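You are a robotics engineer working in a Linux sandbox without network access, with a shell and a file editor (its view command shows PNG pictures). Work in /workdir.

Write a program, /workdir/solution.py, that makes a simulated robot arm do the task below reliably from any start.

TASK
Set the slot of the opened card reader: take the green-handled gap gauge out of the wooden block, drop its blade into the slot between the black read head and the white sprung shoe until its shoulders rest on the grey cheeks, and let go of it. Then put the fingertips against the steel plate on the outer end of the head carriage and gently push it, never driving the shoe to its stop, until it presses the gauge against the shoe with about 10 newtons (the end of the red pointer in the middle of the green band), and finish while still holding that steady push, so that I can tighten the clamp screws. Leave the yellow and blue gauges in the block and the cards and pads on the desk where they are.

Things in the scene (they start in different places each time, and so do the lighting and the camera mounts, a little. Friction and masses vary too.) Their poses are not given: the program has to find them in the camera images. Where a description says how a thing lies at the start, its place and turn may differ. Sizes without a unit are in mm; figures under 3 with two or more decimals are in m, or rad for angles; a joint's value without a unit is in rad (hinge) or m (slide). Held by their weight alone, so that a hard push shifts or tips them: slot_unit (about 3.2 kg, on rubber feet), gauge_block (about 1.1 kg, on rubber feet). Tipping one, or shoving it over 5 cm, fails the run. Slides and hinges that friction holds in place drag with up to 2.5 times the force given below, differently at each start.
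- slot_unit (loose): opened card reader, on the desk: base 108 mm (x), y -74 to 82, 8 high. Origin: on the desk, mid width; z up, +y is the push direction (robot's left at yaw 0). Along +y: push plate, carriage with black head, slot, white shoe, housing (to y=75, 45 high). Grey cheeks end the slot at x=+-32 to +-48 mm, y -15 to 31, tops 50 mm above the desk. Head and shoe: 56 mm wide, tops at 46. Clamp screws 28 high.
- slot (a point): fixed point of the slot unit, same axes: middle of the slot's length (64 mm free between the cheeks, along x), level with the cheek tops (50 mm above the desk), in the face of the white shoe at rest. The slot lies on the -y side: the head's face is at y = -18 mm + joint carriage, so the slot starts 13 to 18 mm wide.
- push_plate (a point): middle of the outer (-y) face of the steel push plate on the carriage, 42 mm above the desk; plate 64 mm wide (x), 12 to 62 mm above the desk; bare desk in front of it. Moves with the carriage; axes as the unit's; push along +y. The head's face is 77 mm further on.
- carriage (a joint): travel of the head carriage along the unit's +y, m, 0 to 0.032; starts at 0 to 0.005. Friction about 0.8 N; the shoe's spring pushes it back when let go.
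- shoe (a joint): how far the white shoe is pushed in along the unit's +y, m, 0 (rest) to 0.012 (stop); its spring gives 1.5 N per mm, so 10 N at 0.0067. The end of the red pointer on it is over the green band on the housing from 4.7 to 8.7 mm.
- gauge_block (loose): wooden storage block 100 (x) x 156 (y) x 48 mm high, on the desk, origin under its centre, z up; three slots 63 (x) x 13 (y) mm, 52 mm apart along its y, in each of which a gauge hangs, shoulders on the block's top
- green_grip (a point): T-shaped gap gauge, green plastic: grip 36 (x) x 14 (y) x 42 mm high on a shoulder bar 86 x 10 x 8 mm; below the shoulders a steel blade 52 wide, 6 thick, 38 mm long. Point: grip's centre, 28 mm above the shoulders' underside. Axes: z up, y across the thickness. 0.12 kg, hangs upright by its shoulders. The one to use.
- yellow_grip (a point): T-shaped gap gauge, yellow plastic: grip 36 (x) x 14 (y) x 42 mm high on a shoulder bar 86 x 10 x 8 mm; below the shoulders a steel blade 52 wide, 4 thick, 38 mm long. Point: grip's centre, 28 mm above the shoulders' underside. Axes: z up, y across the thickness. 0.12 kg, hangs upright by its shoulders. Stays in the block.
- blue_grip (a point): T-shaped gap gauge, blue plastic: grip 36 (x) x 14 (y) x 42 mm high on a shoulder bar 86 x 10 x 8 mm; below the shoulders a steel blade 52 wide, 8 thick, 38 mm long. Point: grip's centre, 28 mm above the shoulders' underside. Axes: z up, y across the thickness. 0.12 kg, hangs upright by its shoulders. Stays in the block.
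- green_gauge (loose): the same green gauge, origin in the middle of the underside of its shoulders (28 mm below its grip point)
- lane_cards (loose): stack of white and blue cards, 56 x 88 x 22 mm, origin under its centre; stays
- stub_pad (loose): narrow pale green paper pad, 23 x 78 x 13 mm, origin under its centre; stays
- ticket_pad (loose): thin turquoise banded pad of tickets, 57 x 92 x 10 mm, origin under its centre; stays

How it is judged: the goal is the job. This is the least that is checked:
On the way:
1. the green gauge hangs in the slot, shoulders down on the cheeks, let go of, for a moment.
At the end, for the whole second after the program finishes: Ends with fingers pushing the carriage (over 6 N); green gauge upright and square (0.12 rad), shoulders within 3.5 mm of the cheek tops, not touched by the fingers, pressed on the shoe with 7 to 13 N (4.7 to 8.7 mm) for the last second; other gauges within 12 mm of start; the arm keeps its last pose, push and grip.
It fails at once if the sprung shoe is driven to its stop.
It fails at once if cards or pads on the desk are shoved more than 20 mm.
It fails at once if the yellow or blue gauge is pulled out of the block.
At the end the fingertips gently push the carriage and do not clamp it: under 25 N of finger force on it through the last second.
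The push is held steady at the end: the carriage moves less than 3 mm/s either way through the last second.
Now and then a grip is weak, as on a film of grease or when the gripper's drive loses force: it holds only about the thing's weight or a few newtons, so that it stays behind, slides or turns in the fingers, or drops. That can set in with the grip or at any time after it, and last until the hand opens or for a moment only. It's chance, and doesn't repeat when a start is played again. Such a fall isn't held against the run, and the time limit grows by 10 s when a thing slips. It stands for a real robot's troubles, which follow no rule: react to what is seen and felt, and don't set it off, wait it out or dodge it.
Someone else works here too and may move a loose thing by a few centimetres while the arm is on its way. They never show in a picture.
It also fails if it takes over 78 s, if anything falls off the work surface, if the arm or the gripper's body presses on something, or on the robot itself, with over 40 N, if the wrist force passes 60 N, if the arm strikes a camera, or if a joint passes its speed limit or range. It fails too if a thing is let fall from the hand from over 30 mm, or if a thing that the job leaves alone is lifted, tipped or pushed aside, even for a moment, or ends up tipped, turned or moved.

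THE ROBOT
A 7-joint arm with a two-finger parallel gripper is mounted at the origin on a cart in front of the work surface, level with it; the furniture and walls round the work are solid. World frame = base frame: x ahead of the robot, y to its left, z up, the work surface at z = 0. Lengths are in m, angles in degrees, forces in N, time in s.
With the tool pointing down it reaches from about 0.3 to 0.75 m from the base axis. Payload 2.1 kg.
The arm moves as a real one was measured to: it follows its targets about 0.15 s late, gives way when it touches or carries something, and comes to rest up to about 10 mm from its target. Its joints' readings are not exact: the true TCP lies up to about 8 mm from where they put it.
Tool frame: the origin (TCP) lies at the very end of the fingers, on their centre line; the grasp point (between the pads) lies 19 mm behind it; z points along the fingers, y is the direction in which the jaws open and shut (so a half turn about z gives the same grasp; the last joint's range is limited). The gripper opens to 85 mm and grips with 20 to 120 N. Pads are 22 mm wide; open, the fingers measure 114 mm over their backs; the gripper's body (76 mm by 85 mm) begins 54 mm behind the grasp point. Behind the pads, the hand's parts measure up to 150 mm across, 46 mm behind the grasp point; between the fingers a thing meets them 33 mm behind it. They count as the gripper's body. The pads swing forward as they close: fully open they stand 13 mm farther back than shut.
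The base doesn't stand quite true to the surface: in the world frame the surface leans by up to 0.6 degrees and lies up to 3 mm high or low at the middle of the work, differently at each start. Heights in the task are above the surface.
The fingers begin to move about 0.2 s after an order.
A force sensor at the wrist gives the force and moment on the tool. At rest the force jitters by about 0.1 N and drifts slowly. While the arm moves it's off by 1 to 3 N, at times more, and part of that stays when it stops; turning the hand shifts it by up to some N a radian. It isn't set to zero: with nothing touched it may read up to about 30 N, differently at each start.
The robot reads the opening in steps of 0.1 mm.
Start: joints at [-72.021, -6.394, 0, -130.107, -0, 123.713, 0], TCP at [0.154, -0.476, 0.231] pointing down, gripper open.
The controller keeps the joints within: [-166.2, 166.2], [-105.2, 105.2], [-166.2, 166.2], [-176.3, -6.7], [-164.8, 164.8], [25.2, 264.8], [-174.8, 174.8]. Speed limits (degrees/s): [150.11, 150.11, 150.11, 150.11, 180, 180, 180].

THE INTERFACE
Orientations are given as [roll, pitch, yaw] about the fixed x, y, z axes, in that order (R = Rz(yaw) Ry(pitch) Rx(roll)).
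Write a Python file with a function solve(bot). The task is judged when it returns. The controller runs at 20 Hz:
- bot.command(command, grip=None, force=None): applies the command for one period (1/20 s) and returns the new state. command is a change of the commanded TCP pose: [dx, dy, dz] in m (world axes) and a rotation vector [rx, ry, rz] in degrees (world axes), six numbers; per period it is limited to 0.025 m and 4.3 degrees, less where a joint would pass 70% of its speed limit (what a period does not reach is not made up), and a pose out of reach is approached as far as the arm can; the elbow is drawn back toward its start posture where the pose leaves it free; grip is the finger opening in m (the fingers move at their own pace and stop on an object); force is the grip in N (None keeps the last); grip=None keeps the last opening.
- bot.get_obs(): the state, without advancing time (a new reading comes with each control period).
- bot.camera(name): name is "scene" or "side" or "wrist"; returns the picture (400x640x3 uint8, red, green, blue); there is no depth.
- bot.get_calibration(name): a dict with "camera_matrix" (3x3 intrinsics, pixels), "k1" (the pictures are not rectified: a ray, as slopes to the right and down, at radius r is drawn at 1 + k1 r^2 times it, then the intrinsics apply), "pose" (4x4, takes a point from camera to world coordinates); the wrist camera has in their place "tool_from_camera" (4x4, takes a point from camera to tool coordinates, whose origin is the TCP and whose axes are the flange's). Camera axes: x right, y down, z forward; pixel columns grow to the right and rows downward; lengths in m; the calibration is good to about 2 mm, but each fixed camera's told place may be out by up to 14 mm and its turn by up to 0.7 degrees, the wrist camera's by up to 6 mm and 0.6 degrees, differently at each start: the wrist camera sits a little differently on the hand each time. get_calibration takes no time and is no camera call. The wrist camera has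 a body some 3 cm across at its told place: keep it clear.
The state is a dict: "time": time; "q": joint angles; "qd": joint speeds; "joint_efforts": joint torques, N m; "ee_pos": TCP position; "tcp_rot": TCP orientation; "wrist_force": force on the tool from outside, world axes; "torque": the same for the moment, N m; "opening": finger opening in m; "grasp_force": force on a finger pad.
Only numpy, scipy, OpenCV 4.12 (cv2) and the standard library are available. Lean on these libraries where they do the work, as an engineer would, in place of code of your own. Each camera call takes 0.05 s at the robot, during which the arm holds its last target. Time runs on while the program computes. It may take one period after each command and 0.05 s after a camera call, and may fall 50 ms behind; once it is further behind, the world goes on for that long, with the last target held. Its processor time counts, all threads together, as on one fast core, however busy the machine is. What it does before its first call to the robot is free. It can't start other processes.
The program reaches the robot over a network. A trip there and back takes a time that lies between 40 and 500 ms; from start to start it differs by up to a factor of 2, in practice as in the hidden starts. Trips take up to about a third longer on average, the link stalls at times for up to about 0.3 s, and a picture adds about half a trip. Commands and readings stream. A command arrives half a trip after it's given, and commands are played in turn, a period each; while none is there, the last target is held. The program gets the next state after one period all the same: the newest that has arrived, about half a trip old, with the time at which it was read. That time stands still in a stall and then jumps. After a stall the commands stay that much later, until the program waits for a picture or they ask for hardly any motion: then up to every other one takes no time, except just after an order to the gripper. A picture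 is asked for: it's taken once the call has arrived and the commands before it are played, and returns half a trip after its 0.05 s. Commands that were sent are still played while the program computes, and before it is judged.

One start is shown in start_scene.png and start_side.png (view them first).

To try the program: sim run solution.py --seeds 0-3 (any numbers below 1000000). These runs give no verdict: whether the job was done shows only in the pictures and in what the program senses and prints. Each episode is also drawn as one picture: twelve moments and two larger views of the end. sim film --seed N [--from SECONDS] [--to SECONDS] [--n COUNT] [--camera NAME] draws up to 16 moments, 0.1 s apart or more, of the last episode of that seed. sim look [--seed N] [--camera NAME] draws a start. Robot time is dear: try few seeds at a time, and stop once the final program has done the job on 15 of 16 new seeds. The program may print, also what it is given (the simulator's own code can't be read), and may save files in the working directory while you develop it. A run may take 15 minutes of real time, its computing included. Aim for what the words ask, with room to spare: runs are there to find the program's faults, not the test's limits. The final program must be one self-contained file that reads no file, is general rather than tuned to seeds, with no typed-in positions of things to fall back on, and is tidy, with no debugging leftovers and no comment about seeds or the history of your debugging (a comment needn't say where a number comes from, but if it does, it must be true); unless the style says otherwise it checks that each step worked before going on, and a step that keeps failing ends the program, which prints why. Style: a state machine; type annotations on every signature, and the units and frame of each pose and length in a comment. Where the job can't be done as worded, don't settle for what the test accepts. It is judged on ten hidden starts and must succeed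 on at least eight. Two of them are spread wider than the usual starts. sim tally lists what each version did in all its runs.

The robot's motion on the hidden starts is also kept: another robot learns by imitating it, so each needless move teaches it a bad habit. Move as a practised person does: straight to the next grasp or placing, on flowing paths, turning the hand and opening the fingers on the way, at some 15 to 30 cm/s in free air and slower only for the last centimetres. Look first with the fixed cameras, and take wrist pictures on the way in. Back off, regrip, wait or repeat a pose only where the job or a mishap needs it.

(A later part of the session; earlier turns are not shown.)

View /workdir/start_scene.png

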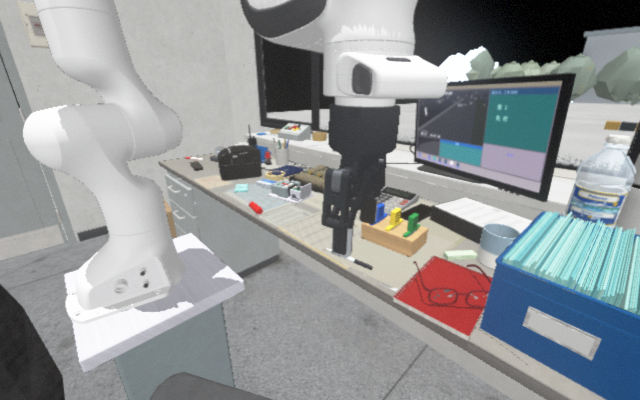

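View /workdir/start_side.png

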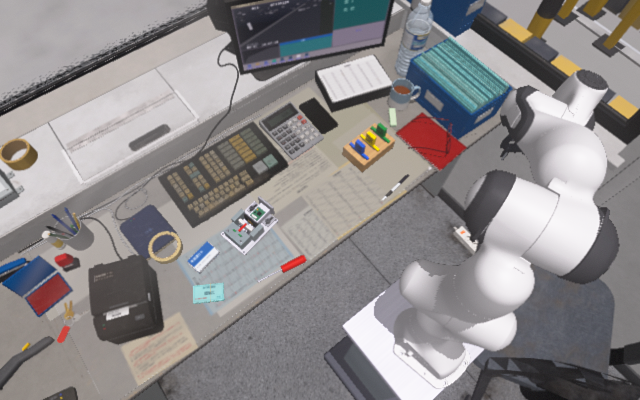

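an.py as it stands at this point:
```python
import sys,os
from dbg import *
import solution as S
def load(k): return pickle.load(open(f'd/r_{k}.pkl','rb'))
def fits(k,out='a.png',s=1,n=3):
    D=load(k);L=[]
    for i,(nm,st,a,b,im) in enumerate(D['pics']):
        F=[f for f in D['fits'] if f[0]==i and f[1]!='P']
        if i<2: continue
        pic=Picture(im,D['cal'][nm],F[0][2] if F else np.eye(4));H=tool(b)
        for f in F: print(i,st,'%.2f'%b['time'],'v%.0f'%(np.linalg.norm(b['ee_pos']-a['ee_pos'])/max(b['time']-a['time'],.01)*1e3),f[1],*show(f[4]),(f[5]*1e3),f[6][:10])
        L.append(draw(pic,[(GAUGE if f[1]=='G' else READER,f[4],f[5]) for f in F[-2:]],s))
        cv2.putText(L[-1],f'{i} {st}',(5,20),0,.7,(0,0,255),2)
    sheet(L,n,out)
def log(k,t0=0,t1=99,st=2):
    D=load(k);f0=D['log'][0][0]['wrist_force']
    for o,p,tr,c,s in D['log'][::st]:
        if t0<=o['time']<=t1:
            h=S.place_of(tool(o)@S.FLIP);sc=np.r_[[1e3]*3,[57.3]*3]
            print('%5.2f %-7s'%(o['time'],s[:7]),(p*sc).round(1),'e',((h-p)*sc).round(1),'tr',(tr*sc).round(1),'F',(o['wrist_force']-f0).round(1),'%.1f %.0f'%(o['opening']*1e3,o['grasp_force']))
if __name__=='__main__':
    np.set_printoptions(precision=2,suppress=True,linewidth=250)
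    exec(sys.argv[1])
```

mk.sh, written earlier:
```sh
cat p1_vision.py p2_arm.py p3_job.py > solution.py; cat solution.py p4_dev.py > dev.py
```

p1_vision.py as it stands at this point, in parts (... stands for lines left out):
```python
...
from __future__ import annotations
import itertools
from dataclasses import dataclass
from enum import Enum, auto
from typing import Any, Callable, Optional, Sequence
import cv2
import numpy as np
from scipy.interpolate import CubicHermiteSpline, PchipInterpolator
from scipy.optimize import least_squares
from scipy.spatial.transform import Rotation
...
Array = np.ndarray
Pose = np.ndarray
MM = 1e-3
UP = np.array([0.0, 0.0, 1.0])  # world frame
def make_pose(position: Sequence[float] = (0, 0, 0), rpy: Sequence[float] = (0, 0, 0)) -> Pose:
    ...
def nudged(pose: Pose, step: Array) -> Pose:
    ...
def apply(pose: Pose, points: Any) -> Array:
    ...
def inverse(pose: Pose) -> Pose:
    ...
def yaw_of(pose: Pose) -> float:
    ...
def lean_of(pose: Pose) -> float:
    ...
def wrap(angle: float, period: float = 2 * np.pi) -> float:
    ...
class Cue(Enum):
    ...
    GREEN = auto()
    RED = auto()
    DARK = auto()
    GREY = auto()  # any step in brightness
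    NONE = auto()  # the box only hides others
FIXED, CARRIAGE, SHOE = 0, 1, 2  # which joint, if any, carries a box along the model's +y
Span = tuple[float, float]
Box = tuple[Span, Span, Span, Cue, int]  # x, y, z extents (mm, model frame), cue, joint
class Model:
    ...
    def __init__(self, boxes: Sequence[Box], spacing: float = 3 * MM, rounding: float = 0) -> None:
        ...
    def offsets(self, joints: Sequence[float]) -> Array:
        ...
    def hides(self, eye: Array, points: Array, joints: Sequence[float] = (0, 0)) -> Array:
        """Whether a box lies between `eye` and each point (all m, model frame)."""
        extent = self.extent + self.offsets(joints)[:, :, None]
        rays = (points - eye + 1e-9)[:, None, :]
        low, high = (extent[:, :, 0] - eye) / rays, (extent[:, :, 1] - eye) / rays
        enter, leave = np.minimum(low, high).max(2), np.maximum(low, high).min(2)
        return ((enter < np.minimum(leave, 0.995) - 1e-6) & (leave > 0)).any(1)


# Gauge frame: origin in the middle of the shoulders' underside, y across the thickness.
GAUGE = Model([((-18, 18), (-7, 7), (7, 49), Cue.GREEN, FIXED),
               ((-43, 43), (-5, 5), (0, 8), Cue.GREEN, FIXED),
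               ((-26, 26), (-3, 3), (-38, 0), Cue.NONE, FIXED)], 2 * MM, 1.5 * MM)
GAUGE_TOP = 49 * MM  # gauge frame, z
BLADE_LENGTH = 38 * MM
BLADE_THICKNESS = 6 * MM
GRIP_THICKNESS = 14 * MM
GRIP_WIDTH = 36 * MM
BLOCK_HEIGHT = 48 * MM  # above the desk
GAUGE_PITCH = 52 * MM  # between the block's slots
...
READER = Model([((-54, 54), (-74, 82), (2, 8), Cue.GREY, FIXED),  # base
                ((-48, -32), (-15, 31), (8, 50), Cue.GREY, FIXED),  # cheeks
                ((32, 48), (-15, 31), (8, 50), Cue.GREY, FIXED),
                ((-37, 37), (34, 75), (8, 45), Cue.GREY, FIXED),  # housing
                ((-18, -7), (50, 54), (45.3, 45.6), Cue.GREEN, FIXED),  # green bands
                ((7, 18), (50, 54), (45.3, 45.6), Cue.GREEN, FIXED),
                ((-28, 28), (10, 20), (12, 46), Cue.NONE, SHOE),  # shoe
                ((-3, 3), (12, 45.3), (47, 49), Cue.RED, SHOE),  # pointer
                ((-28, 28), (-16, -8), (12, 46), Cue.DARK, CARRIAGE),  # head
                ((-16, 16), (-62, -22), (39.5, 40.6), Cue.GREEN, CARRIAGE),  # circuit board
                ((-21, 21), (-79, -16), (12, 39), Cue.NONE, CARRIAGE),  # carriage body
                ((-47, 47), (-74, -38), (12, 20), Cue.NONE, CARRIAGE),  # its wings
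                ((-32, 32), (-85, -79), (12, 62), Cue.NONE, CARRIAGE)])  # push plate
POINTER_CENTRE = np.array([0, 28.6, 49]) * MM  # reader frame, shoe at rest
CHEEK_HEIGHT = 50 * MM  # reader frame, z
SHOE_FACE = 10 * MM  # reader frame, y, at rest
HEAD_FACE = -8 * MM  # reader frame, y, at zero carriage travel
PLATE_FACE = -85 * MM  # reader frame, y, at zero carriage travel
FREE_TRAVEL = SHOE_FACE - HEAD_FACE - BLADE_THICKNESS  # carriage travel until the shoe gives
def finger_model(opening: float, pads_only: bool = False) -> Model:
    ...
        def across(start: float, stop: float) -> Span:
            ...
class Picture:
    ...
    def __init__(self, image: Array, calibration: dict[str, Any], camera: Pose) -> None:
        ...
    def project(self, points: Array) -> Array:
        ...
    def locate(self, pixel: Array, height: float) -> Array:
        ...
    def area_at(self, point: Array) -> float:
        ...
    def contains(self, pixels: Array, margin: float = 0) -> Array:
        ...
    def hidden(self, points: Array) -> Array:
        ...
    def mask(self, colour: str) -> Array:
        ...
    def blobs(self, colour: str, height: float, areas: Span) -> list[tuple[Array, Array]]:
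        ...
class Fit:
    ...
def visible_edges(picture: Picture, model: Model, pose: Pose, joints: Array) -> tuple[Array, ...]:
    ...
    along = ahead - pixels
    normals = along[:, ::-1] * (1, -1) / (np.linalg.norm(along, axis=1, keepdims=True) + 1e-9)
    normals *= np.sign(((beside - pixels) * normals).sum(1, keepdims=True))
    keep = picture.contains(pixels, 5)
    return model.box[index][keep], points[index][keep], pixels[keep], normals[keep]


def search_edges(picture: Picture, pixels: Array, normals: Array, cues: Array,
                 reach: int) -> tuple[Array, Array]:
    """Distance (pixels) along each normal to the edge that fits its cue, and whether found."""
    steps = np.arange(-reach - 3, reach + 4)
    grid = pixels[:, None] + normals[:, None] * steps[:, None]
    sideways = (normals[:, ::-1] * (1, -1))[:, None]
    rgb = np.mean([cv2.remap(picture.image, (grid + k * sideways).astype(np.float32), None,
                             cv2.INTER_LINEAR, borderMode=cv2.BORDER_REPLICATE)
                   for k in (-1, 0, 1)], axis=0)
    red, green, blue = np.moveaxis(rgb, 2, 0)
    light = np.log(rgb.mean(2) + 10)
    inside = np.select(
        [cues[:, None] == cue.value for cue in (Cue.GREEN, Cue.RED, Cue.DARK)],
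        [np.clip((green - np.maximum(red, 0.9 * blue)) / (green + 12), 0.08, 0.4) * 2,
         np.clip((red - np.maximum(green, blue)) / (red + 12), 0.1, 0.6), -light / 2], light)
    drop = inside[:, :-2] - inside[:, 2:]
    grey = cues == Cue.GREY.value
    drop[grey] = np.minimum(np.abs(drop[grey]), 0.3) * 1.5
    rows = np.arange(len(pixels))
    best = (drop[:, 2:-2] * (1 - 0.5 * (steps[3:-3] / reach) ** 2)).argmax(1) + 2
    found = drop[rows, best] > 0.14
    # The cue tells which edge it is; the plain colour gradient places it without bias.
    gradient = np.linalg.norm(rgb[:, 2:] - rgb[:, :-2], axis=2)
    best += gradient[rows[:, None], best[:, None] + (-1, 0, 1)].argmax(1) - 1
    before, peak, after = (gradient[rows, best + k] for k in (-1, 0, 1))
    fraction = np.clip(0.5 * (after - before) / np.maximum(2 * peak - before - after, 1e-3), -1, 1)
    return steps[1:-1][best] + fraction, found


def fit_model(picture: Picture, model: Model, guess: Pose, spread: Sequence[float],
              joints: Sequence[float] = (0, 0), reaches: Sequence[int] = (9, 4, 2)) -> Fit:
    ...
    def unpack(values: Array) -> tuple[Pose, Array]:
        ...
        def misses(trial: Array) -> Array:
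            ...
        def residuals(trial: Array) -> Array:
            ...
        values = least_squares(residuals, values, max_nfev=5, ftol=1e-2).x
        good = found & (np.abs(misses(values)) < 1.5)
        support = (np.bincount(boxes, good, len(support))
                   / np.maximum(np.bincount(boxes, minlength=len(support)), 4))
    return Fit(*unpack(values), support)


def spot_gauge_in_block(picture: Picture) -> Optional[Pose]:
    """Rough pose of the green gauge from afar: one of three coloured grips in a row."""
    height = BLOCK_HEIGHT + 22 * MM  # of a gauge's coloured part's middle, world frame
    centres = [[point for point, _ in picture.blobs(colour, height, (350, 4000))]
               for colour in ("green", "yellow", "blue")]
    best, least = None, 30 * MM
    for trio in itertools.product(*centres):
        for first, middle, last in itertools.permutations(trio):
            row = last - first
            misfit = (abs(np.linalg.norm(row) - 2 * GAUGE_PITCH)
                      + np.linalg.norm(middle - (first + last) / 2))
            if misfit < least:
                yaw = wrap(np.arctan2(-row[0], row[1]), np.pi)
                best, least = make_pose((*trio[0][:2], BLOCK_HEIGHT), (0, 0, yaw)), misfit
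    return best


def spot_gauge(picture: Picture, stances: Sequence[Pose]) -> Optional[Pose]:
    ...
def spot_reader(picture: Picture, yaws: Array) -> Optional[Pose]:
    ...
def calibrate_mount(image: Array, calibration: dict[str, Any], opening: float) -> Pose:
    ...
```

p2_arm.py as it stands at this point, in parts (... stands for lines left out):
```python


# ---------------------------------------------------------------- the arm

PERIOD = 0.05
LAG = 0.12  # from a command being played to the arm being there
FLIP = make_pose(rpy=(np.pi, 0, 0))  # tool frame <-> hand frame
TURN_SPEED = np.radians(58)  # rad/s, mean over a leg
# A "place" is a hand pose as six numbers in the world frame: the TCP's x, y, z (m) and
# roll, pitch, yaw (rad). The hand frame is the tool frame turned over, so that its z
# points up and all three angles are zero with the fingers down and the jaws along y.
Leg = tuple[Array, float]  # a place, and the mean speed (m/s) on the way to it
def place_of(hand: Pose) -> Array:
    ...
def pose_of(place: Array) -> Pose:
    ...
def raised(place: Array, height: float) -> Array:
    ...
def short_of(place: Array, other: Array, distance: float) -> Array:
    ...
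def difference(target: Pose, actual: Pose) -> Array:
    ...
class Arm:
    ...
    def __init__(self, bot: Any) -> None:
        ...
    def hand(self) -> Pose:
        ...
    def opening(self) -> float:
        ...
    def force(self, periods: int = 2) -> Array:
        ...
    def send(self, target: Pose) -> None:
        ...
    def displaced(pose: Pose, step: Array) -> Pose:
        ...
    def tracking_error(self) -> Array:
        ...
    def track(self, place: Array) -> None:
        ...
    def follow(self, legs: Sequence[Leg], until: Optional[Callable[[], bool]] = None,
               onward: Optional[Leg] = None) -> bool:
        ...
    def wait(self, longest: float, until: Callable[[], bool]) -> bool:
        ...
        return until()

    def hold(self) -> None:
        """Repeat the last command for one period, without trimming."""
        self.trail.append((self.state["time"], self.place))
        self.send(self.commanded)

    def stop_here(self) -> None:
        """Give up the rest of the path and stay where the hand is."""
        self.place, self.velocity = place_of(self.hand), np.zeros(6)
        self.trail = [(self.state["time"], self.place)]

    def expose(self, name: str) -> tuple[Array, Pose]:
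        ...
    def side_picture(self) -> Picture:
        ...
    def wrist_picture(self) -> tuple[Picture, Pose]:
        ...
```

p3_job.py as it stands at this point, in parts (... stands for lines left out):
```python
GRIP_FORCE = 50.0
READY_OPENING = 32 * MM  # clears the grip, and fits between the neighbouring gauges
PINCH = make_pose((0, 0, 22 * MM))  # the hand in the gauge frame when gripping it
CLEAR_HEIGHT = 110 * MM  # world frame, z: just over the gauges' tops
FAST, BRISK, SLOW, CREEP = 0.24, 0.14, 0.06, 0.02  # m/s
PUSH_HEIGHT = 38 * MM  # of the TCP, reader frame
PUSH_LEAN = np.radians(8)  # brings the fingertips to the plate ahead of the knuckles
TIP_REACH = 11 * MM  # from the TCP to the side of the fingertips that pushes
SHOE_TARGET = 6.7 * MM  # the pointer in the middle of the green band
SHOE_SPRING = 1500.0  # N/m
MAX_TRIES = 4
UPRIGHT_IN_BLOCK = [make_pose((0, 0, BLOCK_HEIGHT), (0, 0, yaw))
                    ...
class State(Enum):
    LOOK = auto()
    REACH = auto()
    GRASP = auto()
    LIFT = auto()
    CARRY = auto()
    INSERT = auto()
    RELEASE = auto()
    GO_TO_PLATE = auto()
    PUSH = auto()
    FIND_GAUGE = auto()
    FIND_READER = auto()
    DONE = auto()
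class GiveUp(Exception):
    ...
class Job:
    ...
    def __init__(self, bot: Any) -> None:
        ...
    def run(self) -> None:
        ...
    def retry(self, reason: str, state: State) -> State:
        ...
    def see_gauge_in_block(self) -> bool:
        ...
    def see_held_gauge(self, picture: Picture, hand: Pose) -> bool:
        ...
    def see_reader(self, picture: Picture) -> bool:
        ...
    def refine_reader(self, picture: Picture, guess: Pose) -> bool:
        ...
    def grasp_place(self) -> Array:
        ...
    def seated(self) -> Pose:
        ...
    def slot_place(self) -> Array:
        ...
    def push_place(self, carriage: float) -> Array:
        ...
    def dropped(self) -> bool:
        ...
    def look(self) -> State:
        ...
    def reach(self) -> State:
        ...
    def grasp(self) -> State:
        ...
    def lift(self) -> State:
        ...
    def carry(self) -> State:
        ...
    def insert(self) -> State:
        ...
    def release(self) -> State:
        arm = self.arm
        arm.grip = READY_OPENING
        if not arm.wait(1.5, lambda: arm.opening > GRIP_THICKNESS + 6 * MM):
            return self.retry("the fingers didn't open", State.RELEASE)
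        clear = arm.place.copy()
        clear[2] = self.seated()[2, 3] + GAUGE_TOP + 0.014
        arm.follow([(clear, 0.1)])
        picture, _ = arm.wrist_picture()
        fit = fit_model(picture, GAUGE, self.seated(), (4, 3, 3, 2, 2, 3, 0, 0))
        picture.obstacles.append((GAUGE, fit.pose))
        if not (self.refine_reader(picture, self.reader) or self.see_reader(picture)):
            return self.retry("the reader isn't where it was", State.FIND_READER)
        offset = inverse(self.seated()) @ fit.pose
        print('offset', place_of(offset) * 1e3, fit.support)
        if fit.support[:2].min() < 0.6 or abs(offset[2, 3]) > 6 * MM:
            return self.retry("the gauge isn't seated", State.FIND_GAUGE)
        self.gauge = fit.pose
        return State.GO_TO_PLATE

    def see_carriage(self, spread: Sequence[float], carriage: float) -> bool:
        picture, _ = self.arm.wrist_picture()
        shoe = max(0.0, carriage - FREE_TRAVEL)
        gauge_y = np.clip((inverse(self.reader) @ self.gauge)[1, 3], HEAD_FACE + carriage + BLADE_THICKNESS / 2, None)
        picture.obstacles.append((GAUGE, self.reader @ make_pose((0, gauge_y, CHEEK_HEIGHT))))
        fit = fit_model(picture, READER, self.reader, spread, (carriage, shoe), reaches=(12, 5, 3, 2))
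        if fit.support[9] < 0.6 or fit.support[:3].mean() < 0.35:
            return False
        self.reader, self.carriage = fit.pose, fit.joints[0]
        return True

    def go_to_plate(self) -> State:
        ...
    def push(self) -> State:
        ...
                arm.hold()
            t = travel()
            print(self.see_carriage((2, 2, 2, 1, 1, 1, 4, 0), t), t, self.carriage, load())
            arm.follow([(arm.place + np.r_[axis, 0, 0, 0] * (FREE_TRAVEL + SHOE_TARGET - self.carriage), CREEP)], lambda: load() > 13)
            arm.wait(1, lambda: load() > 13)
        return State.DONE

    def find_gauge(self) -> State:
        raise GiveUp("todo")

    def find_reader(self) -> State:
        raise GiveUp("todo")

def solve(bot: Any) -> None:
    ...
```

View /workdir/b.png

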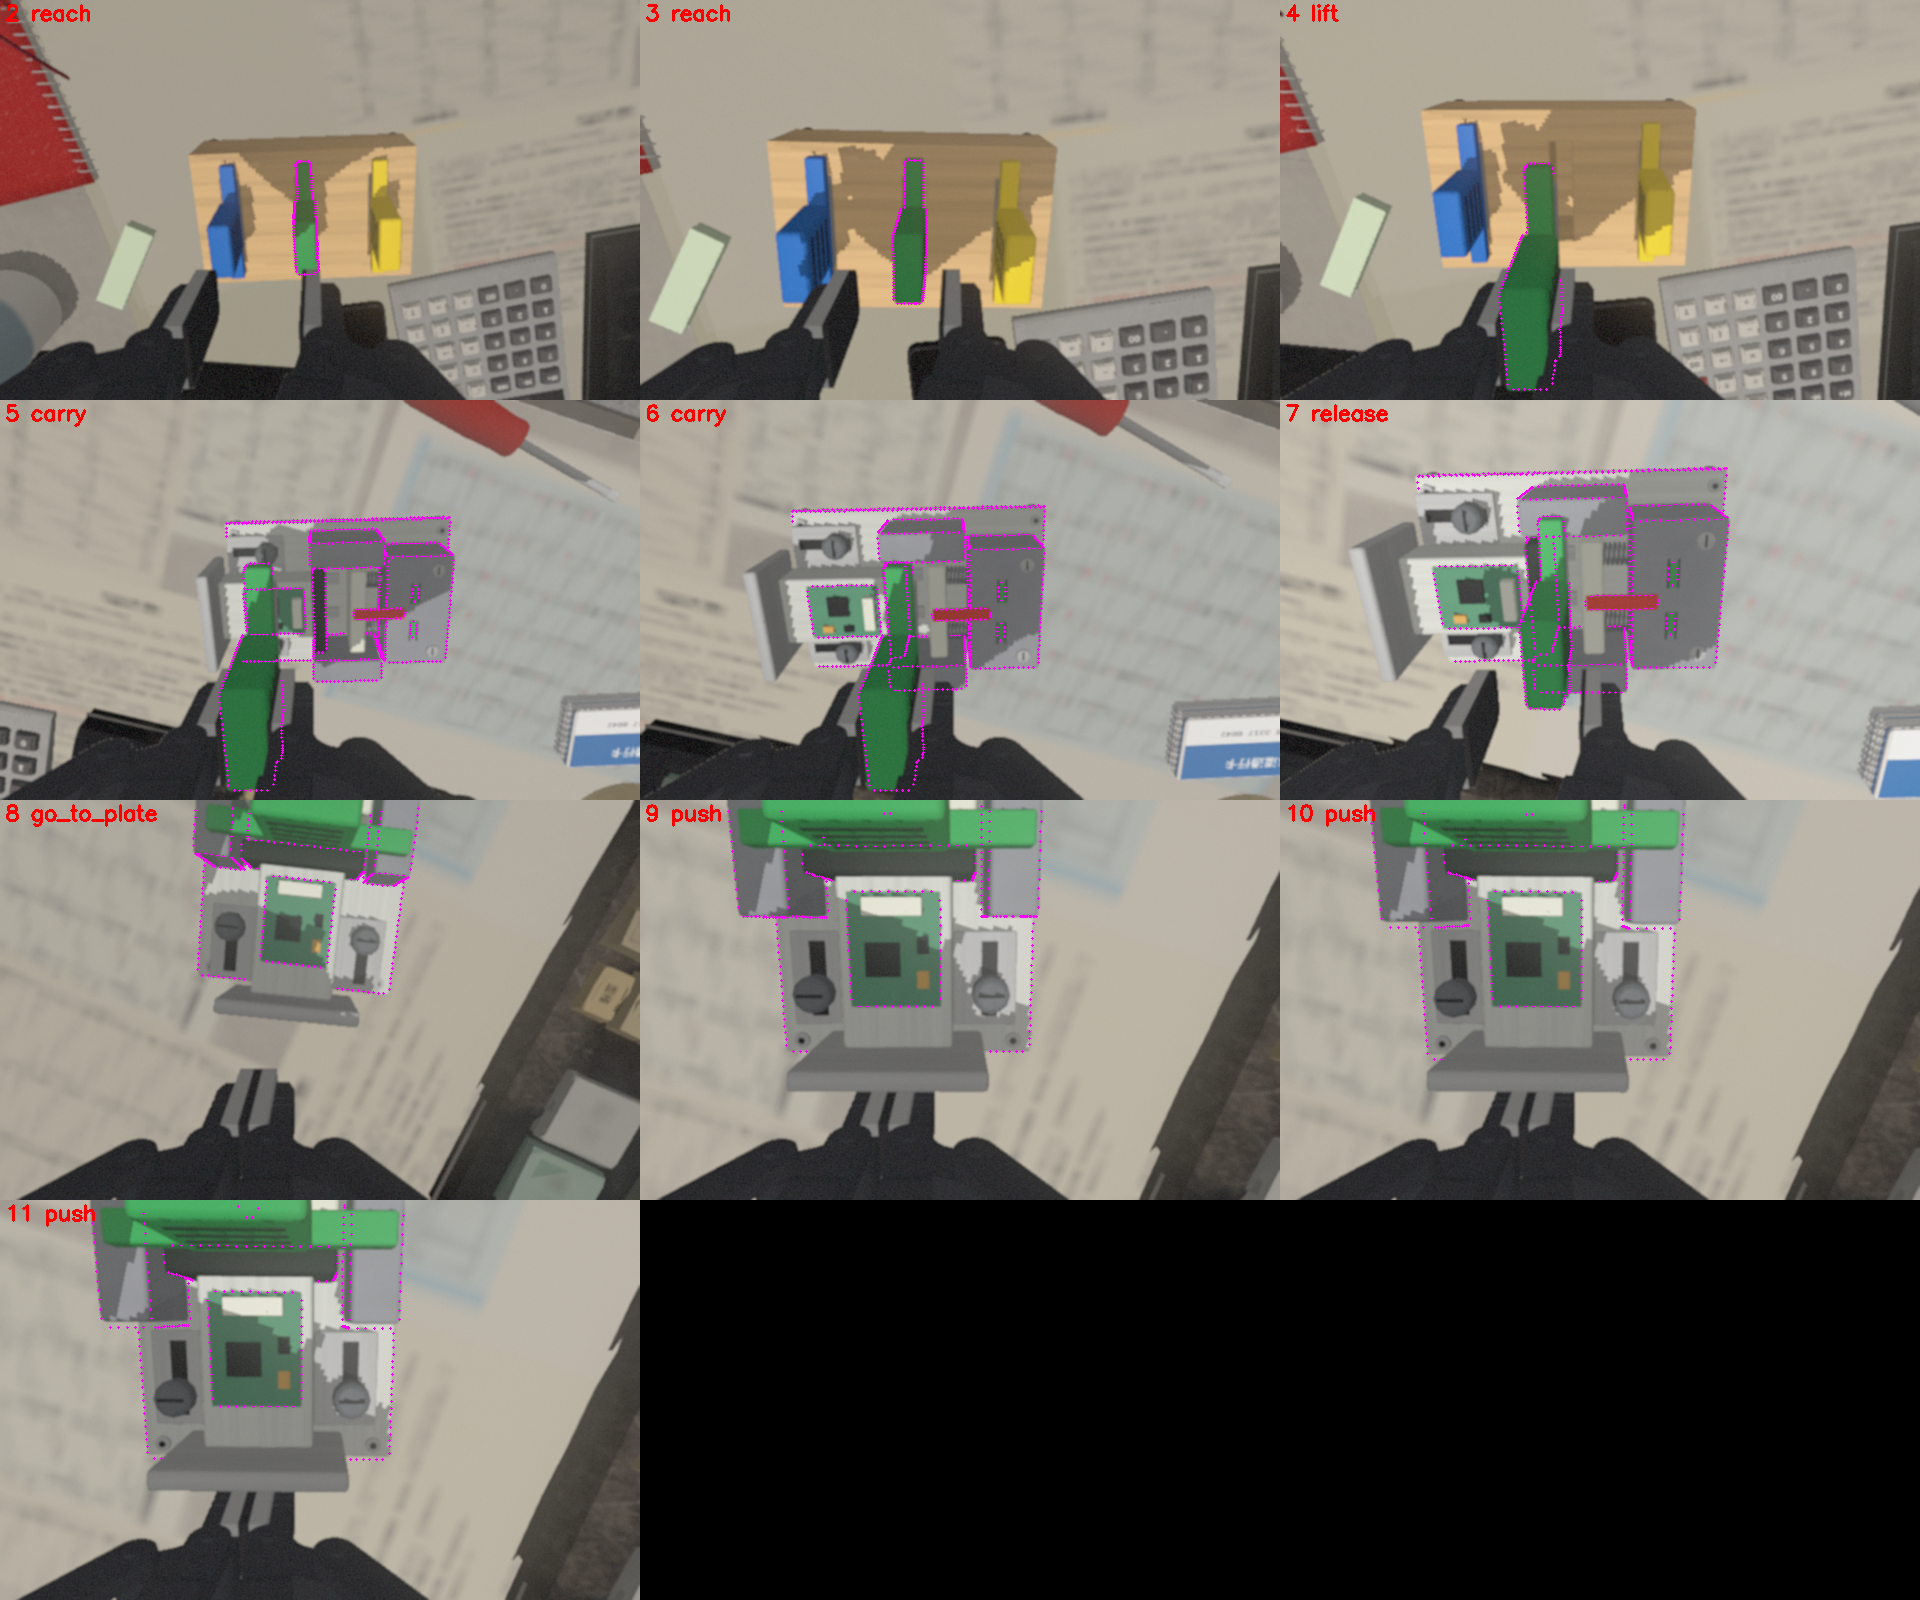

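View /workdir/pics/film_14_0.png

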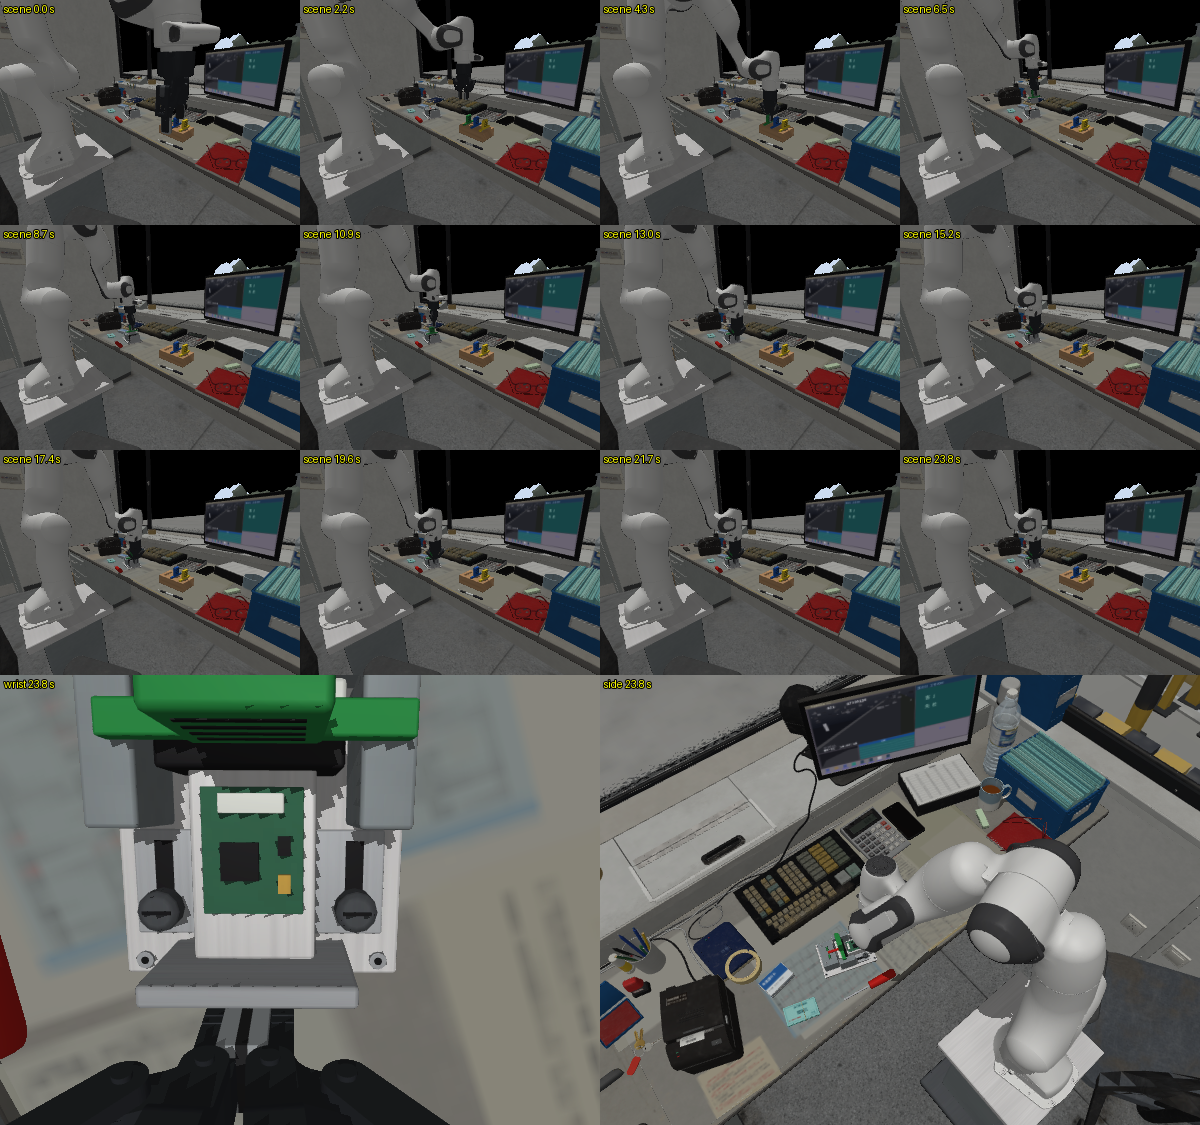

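```bash
cd /workdir; cat > sid.py <<'E'
from an import *
from scipy.signal import lsim
for k in ('39_3904','318_4021'):
    D=load(k);L=[l for l in D['log'] if l[4]!='push'];t=np.array([l[0]['time'] for l in L]);c=np.array([l[3][:3] for l in L]);m=np.array([l[0]['ee_pos'] for l in L])
    trip=min((p[3]['time']-p[2]['time']-.05)/1.5 for p in D['pics']);print('trip',trip,np.unique(np.diff(t).round(3)))
    T=np.arange(t[0],t[-1],.005);idx=np.clip(np.searchsorted(t-.05,T,'right')-1,0,None)
    for ax in range(3):
        best=[]
        for w in (8,10,12,15,18,22,30):
          for z in (.5,.7,.9,1.2,1.5):
            _,y,_=lsim(([w*w],[1,2*z*w,w*w]),c[idx,ax]-c[0,ax],T-T[0])
            for d in np.arange(0,.2,.01):
                e=np.interp(t-d-trip,T,y)+c[0,ax]-m[:,ax];best.append((e.std()*1e3,w,z,d,d+2*z/w))
        print(ax,np.array(min(best)))
E
python3 sid.py
cat > gm2.py <<'E'
from an import *
import p1_vision as V
P=[]
for k in ('39_3904','318_4021'):
    D=load(k)
    for f in D['fits']:
        if f[1]=='G':
            n,st,a,b,im=D['pics'][f[0]];p=Picture(im,D['cal'][n],f[2]);p.obstacles=[(finger_model(b['opening']),f[2]@inverse(D['mount']))];P.append((p,f[4],st))
def cost(d,pr=False):
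    V.GAUGE=m=Model([((-d[0],d[0]),(-d[1],d[1]),(d[6],d[2]),Cue.GREEN,0),((-d[7],d[7]),(-d[3],d[3]),(0,d[4]),Cue.GREEN,0),((-26,26),(-3,3),(-38,0),Cue.NONE,0)],.002,d[5]*1e-3)
    c=[];L=[];pit=[]
    for p,g,tag in P:
        g=make_pose(g[:3,3],(0,0,yaw_of(g)))
        F=fit_model(p,m,g,(8,8,8,2,6,8,0,0),reaches=(12,9,5,3,3))
        bx,pt,px,n=visible_edges(p,m,F.pose,F.joints);ds,fo=search_edges(p,px,n,m.box_cue[bx],4);c.append(np.minimum(ds**2,4)[fo].mean());pit.append(show(F.pose)[1][1])
        if pr:print(tag,*show(F.pose),F.support,c[-1].round(2));L.append(draw(p,[(m,F.pose,F.joints)],4)[440:,800:1300])
    if pr:sheet(L[1:3]+L[5:6]+L[8:9],4,'a.png')
    return round(np.mean(c),3),np.round(pit,1)
for d in ([18,7,49,5,8,1.5,7,43],[18,7,50,5,8,1.5,8,43],[18,7,49,5,8,2.5,7,43],[18,7,49,5,8,2.5,4,43],[18,7,48,5,8,1.5,6,43],[18,7,49,5,8,2,9,43]):print(d,*cost(d))
cost([18,7,49,5,8,1.5,7,43],True)
E
python3 gm2.py
```

View /workdir/a.png

```text
trip 0.04446666666666666 [0.03 0.05 0.07 0.2  0.21 0.27]
0 [ 5.15 18.    1.5   0.04  0.21]
1 [ 2.7  10.    0.5   0.09  0.19]
2 [ 2.77 15.    0.7   0.16  0.25]
trip 0.027800000000000002 [0.05 0.16 0.17]
0 [ 4.52 22.    1.2   0.09  0.2 ]
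1 [ 3.58 10.    0.5   0.06  0.16]
2 [ 2.68 15.    0.5   0.15  0.22]
[18, 7, 49, 5, 8, 1.5, 7, 43] 0.314 [ 2.4  2.6  1.9 -0.  -0.2  1.   0.9 -0.1  0.3 -0.2 -0.3  2. ]
[18, 7, 50, 5, 8, 1.5, 8, 43] 0.312 [ 2.   2.3  1.5 -0.3 -1.   0.8 -0.   2.3 -0.  -0.5 -0.7  1.7]
[18, 7, 49, 5, 8, 2.5, 7, 43] 0.228 [ 1.7  1.6  1.2 -0.1 -1.3  0.   0.  -0.2 -0.3 -1.  -1.   1. ]
[18, 7, 49, 5, 8, 2.5, 4, 43] 0.342 [ 1.7  1.5  1.5 -0.  -0.8  0.   0.1 -0.2 -0.3 -0.9 -1.   0.9]
[18, 7, 48, 5, 8, 1.5, 6, 43] 0.375 [ 0.2  2.7  1.4 -0.8  1.5  1.3  1.4  0.5  0.5  0.   0.2  2.2]
[18, 7, 49, 5, 8, 2, 9, 43] 0.214 [ 2.   2.2  1.4  1.4 -1.   0.7  0.8 -0.1  0.  -0.5 -0.7  1.6]
reach [ 494.84 -180.96   49.76] [-0.79  2.42 -0.1 ] [0.99 0.75 0.  ] 0.4
reach [ 496.21 -177.82   51.02] [-0.56  2.62  0.36] [0.99 1.   0.  ] 0.09
lift [ 496.65 -181.58  139.22] [-1.15  1.93  0.05] [0.9 1.  0. ] 0.41
carry [485.48 157.09 155.25] [  0.39  -0.03 -18.6 ] [0.94 1.   0.  ] 0.29
carry [508.53 184.09 121.95] [  0.02  -0.21 -19.63] [0.88 1.   0.  ] 0.41
release [513.68 184.72  55.75] [ -0.56   1.01 -19.74] [0.96 1.   0.  ] 0.28
reach [ 595.46 -270.27   52.1 ] [-0.96  0.86 -8.88] [1. 1. 0.] 0.1
reach [ 596.48 -269.82   52.11] [-1.32 -0.1  -9.45] [1. 1. 0.] 0.12
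lift [ 595.98 -267.06  142.15] [-0.09  0.33 -8.41] [0.97 1.   0.  ] 0.13
carry [516.09  81.48 150.59] [ 0.1  -0.2  17.56] [0.93 0.7  0.  ] 0.6
carry [515.45 120.63 121.5 ] [ 0.97 -0.27 18.16] [0.93 0.91 0.  ] 0.5
release [525.87 118.81  53.44] [-0.49  2.   16.29] [0.92 0.91 0.  ] 0.43
```

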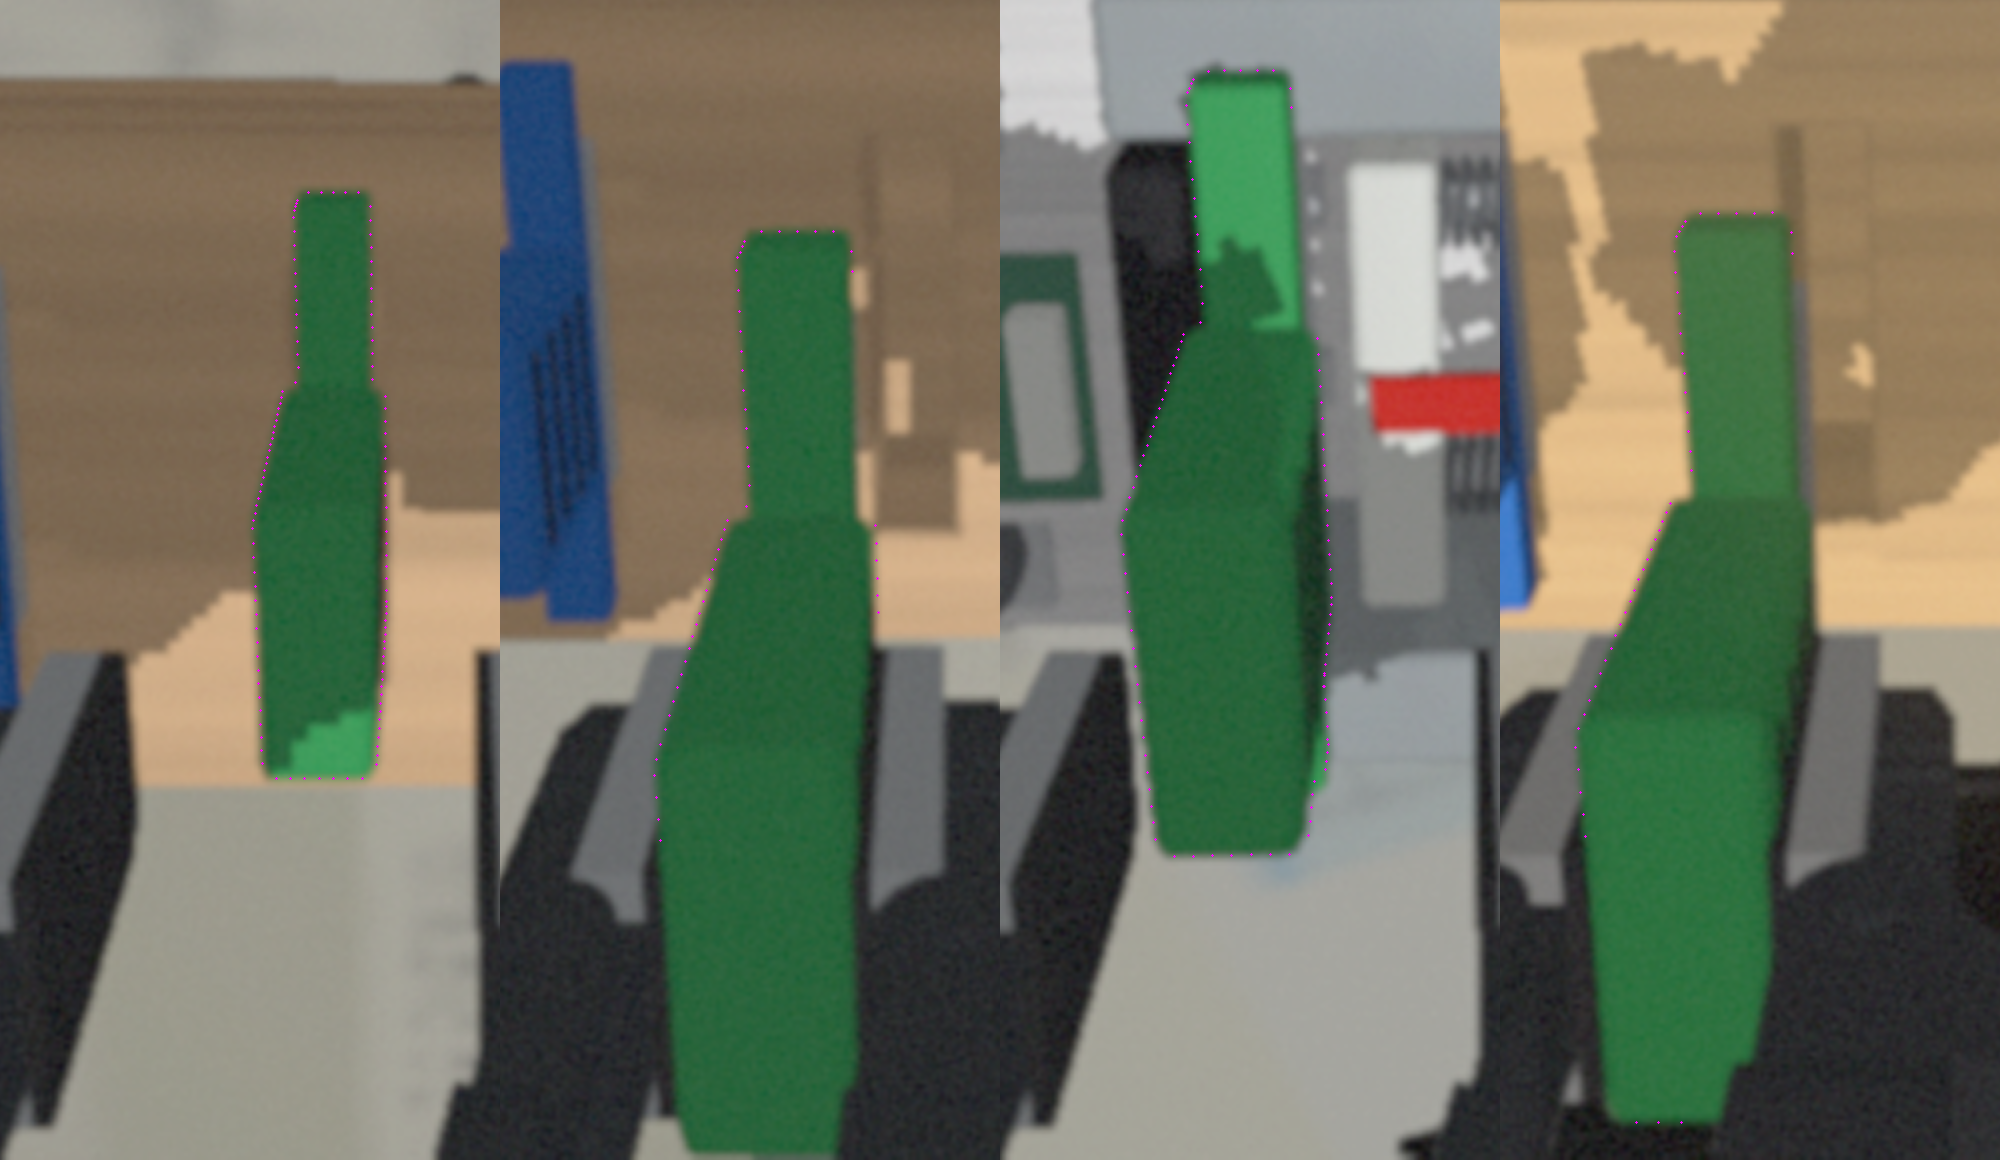

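```bash
cd /workdir; python3 - <<'E'
s=open('p1_vision.py').read()
s=s.replace("2 * MM, 1.5 * MM)","2 * MM, 2.2 * MM)").replace("(-7, 7), (7, 49)","(-7, 7), (8, 49)")
a=s.index('def search_edges');b=s.index('    rows = np.arange(len(pixels))')
s=s[:a]+'''def edge_profiles(picture: Picture, pixels: Array, normals: Array, cues: Array,
                  steps: Array) -> tuple[Array, Array]:
    """At `steps` (pixels) along each normal, less the outermost two: how much the picture
    looks like an edge of the sample's cue, and the size of its colour gradient."""
    grid = pixels[:, None] + normals[:, None] * steps[:, None]
    sideways = (normals[:, ::-1] * (1, -1))[:, None]
    rgb = np.mean([cv2.remap(picture.image, (grid + k * sideways).astype(np.float32), None,
                             cv2.INTER_LINEAR, borderMode=cv2.BORDER_REPLICATE)
                   for k in (-1, 0, 1)], axis=0)
    red, green, blue = np.moveaxis(rgb, 2, 0)
    light = np.log(rgb.mean(2) + 10)
    inside = np.select(
        [cues[:, None] == cue.value for cue in (Cue.GREEN, Cue.RED, Cue.DARK)],
        [np.clip((green - np.maximum(red, 0.9 * blue)) / (green + 12), 0.08, 0.4) * 2,
         np.clip((red - np.maximum(green, blue)) / (red + 12), 0.1, 0.6), -light / 2], light)
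    drop = inside[:, :-2] - inside[:, 2:]
    grey = cues == Cue.GREY.value
    drop[grey] = np.minimum(np.abs(drop[grey]), 0.3) * 1.5
    return drop, np.linalg.norm(rgb[:, 2:] - rgb[:, :-2], axis=2)


def search_edges(picture: Picture, pixels: Array, normals: Array, cues: Array,
                 reach: int) -> tuple[Array, Array]:
    """Distance (pixels) along each normal to the edge that fits its cue, and whether found."""
    steps = np.arange(-reach - 3, reach + 4)
    drop, gradient = edge_profiles(picture, pixels, normals, cues, steps)
'''+s[b:]
s=s.replace("    gradient = np.linalg.norm(rgb[:, 2:] - rgb[:, :-2], axis=2)\n    best","    best")
s=s.replace('''def spot_gauge_in_block''','''def slide_reader(picture: Picture, pose: Pose, joints: Array) -> float:
    """The shift (m) along its own y that best lays the reader's fixed grey parts on edges."""
    boxes, points, pixels, normals = visible_edges(picture, READER, pose, joints)
    rate = ((picture.project(apply(pose, points + (0, MM, 0))) - pixels) * normals).sum(1)
    use = (READER.box_cue[boxes] == Cue.GREY.value) & (np.abs(rate) > 1)  # pixels per mm
    if use.sum() < 6:
        return 0.0
    steps, shifts = np.arange(-20, 21), np.arange(-5, 5.1, 0.25)
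    drop, _ = edge_profiles(picture, pixels[use], normals[use], READER.box_cue[boxes][use], steps)
    score = sum(np.interp(shifts * speed, steps[1:-1], row) for speed, row in zip(rate[use], drop))
    return float(shifts[np.argmax(score * (1 - 0.01 * shifts ** 2))] * MM)


def spot_gauge_in_block''')
open('p1_vision.py','w').write(s)
s=open('p2_arm.py').read()
s=s.replace("LAG = 0.12","LAG = 0.19")
a=s.index('    def hold');b=s.index('    def stop_here')
s=s[:a]+'''    def shift(self, velocity: Array) -> None:
        """Move the command at a velocity (m/s, world axes) for one period, without trimming:
        against something, the arm then acts as a spring."""
        self.send(self.displaced(self.commanded, np.r_[velocity * PERIOD, 0, 0, 0]))

'''+s[b:]
open('p2_arm.py','w').write(s)
s=open('p3_job.py').read()
s=s.replace('''        fit = fit_model(picture, READER, self.reader, spread, (carriage, shoe), reaches=(12, 5, 3, 2))
''','''        fit = fit_model(picture, READER, self.reader, spread, (carriage, shoe), reaches=(12, 6))
        slide = slide_reader(picture, fit.pose, fit.joints)
        fit = fit_model(picture, READER, fit.pose @ make_pose((0, slide, 0)), (2, 2, 2, 1, 1, 1, 2, 0),
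                        fit.joints - (slide, 0), reaches=(3, 2))
''')
a=s.index('    def push(');b=s.index('    def find_gauge')
s=s[:a]+'''    def press(self, goal: float, rest: Array) -> float:
        """Bring the push on the plate to `goal` (N above the reading `rest`), giving way to
        sideways forces; returns the push reached."""
        arm, axis = self.arm, self.reader[:3, 1]
        sense = np.sign(goal - (rest - arm.force()) @ axis)
        for _ in range(round(4 / PERIOD)):
            force = arm.force() - rest
            load = float(-force @ axis)
            if (goal - load) * sense < 0.3:
                return load
            speed = sense * np.clip(abs(goal - load) * 3 * MM, 3 * MM, CREEP)
            arm.shift(speed * axis + 2 * MM * (force + load * axis))
        raise GiveUp("the carriage doesn't push back")

    def push(self) -> State:
        arm = self.arm
        axis = self.reader[:3, 1]
        arm.follow([(self.push_place(self.carriage - 0.004), CREEP)], onward=(self.push_place(FREE_TRAVEL), CREEP))
        rest = arm.force(4)
        load = lambda: float((rest - arm.force()) @ axis)
        travel = lambda: float(self.carriage + (arm.hand[:3, 3] - self.push_place(self.carriage)[:3]) @ axis)
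        arm.follow([(self.push_place(FREE_TRAVEL), CREEP)], lambda: load() > 5, onward=(self.push_place(FREE_TRAVEL + SHOE_TARGET), CREEP))
        goal = 9.5
        for attempt in range(5):
            self.press(goal, rest)
            peak = load()
            for _ in range(4 if attempt == 0 else 10):
                arm.shift(np.zeros(3))
                peak = max(peak, load())
            t = travel()
            ok = self.see_carriage((2, 2, 2, 1, 1, 1, 4, 0), t)
            miss = FREE_TRAVEL + SHOE_TARGET - self.carriage
            print(ok, 'goal %.1f peak %.1f load %.1f travel %.1f seen %.1f' % (goal, peak, load(), t * 1e3, self.carriage * 1e3), arm.force() - rest)
            if abs(miss) < 0.6 * MM and attempt:
                break
            goal = peak + SHOE_SPRING * miss
        return State.DONE

'''+s[b:]
s=s.replace("        arm.follow([(clear, 0.1)])\n","        arm.follow([(clear, 0.1)], onward=(short_of(raised(clear, 0.004), self.push_place(0), 0.04), SLOW))\n")
s=s.replace("        print('offset', place_of(offset) * 1e3, fit.support)","        print('offset', place_of(offset) * 1e3, fit.support, self.carriage * 1e3)")
open('p3_job.py','w').write(s)
E
sh mk.sh; sim run dev.py --seeds 1-8
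```

```text
seed 1: ran (19.02 s)
  peaks (forces smoothed over 0.04 s; joint_speed as a share of its limit): {'wrist_N': 13.18, 'joint_speed': 0.3}
  printed:
    offset [  1.76  -3.79   2.7  -15.4   31.05 -20.95] [0.95 0.91 0.  ] 2.158186315275259
    True goal 9.5 peak 9.6 load 9.6 travel 18.5 seen 16.3 [ 2.8  -9.13  0.14]
    True goal 13.2 peak 13.1 load 13.0 travel 19.4 seen 18.6 [  3.93 -12.43   0.2 ]
    318_4021 look@0.0 reach@0.2 grasp@2.9 lift@4.1 carry@5.1 insert@7.5 release@8.8 go_to_plate@9.7 push@12.2
seed 2: ran (9.72 s)
  peaks (forces smoothed over 0.04 s; joint_speed as a share of its limit): {'wrist_N': 4.65, 'joint_speed': 0.28}; upsets: ['slot_unit was moved 19 mm at 7.2 s']
  printed:
    8.4 s: the gauge slipped out of the fingers
    Stopped: todo.
    266_3927 look@0.0 reach@0.3 grasp@3.2 lift@4.4 carry@5.4 find_gauge@8.4
seed 3: ran (18.72 s)
  peaks (forces smoothed over 0.04 s; joint_speed as a share of its limit): {'wrist_N': 15.5, 'joint_speed': 0.3}; upsets: ['slot_unit was moved 25 mm at 2.7 s']
  printed:
    offset [ 1.51 -3.1   2.07 -6.02 18.78 -7.58] [0.95 1.   0.  ] 4.697942707822208
    True goal 9.5 peak 9.5 load 9.5 travel 17.5 seen 16.3 [ 0.37 -9.53  0.12]
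    True goal 13.1 peak 13.0 load 13.0 travel 19.4 seen 18.3 [  0.51 -12.99   0.24]
    90_3989 look@0.0 reach@0.3 grasp@3.0 lift@4.2 carry@5.2 insert@7.2 release@8.8 go_to_plate@9.9 push@12.5
seed 4: ran (19.47 s)
  peaks (forces smoothed over 0.04 s; joint_speed as a share of its limit): {'wrist_N': 12.2, 'joint_speed': 0.32}
  printed:
    offset [  3.    -0.64   3.67  -0.37  24.68 -12.11] [0.96 1.   0.  ] 3.144035961707122
    True goal 9.5 peak 9.5 load 9.5 travel 17.4 seen 16.9 [-2.79 -9.03  0.73]
    True goal 12.2 peak 12.1 load 12.0 travel 19.5 seen 18.5 [ -3.52 -11.43   0.3 ]
    175_4021 look@0.0 reach@0.3 grasp@3.1 lift@4.3 carry@5.4 insert@8.8 release@10.2 go_to_plate@11.1 push@13.7
seed 5: ran (18.48 s)
  peaks (forces smoothed over 0.04 s; joint_speed as a share of its limit): {'wrist_N': 12.09, 'joint_speed': 0.31}
  printed:
    offset [  1.4   -2.62   2.05 -12.85  25.27 -14.61] [0.86 1.   0.  ] 1.5209692931642629
    True goal 9.5 peak 9.4 load 9.4 travel 18.4 seen 16.9 [ 2.63 -8.98 -0.07]
    True goal 12.0 peak 11.9 load 11.9 travel 19.3 seen 18.5 [  3.49 -11.38  -0.08]
    283_3798 look@0.0 reach@0.2 grasp@3.1 lift@4.4 carry@5.4 insert@7.0 release@8.4 go_to_plate@9.3 push@11.8
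seed 6: ran (18.56 s)
  peaks (forces smoothed over 0.04 s; joint_speed as a share of its limit): {'wrist_N': 12.48, 'joint_speed': 0.34}
  printed:
    offset [ 3.48 -0.87  3.53 -6.53 21.54 -9.2 ] [0.97 1.   0.  ] 0.3534067420561724
    True goal 9.5 peak 9.5 load 9.5 travel 18.5 seen 16.8 [-0.65 -9.44  0.25]
    True goal 12.3 peak 12.3 load 12.3 travel 19.4 seen 18.5 [ -0.99 -12.3    0.2 ]
    122_3975 look@0.0 reach@0.2 grasp@3.1 lift@4.3 carry@5.2 insert@7.5 release@8.8 go_to_plate@9.7 push@12.2
seed 7: ran (17.62 s)
  peaks (forces smoothed over 0.04 s; joint_speed as a share of its limit): {'wrist_N': 12.22, 'joint_speed': 0.36}
  printed:
    offset [ 2.97 -0.95  2.33 -8.39 13.81 -9.14] [0.94 0.97 0.  ] 4.82003226564846
    True goal 9.5 peak 10.2 load 10.2 travel 18.2 seen 17.2 [ -0.13 -10.47  -0.75]
    True goal 12.4 peak 12.4 load 12.4 travel 19.2 seen 18.3 [ -2.94 -12.03   0.4 ]
    21_3728 look@0.0 reach@0.2 grasp@2.7 lift@3.9 carry@4.9 insert@7.4 release@8.7 go_to_plate@9.6 push@12.2
seed 8: ran (5.03 s)
  peaks (forces smoothed over 0.04 s; joint_speed as a share of its limit): {'wrist_N': 18.92, 'joint_speed': 0.17}
  printed:
    3.7 s: the fingers bumped into something
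    Stopped: todo.
    343_4020 look@0.0 reach@0.2 grasp@3.1 find_gauge@3.7
seed 1 drawn, picture: /workdir/pics/film_22_1.png
seed 2 drawn, picture: /workdir/pics/film_22_2.png
seed 3 drawn, picture: /workdir/pics/film_22_3.png
seed 4 drawn, picture: /workdir/pics/film_22_4.png
seed 5 drawn, picture: /workdir/pics/film_22_5.png
seed 6 drawn, picture: /workdir/pics/film_22_6.png
seed 7 drawn, picture: /workdir/pics/film_22_7.png
seed 8 drawn, picture: /workdir/pics/film_22_8.png
8 run
```

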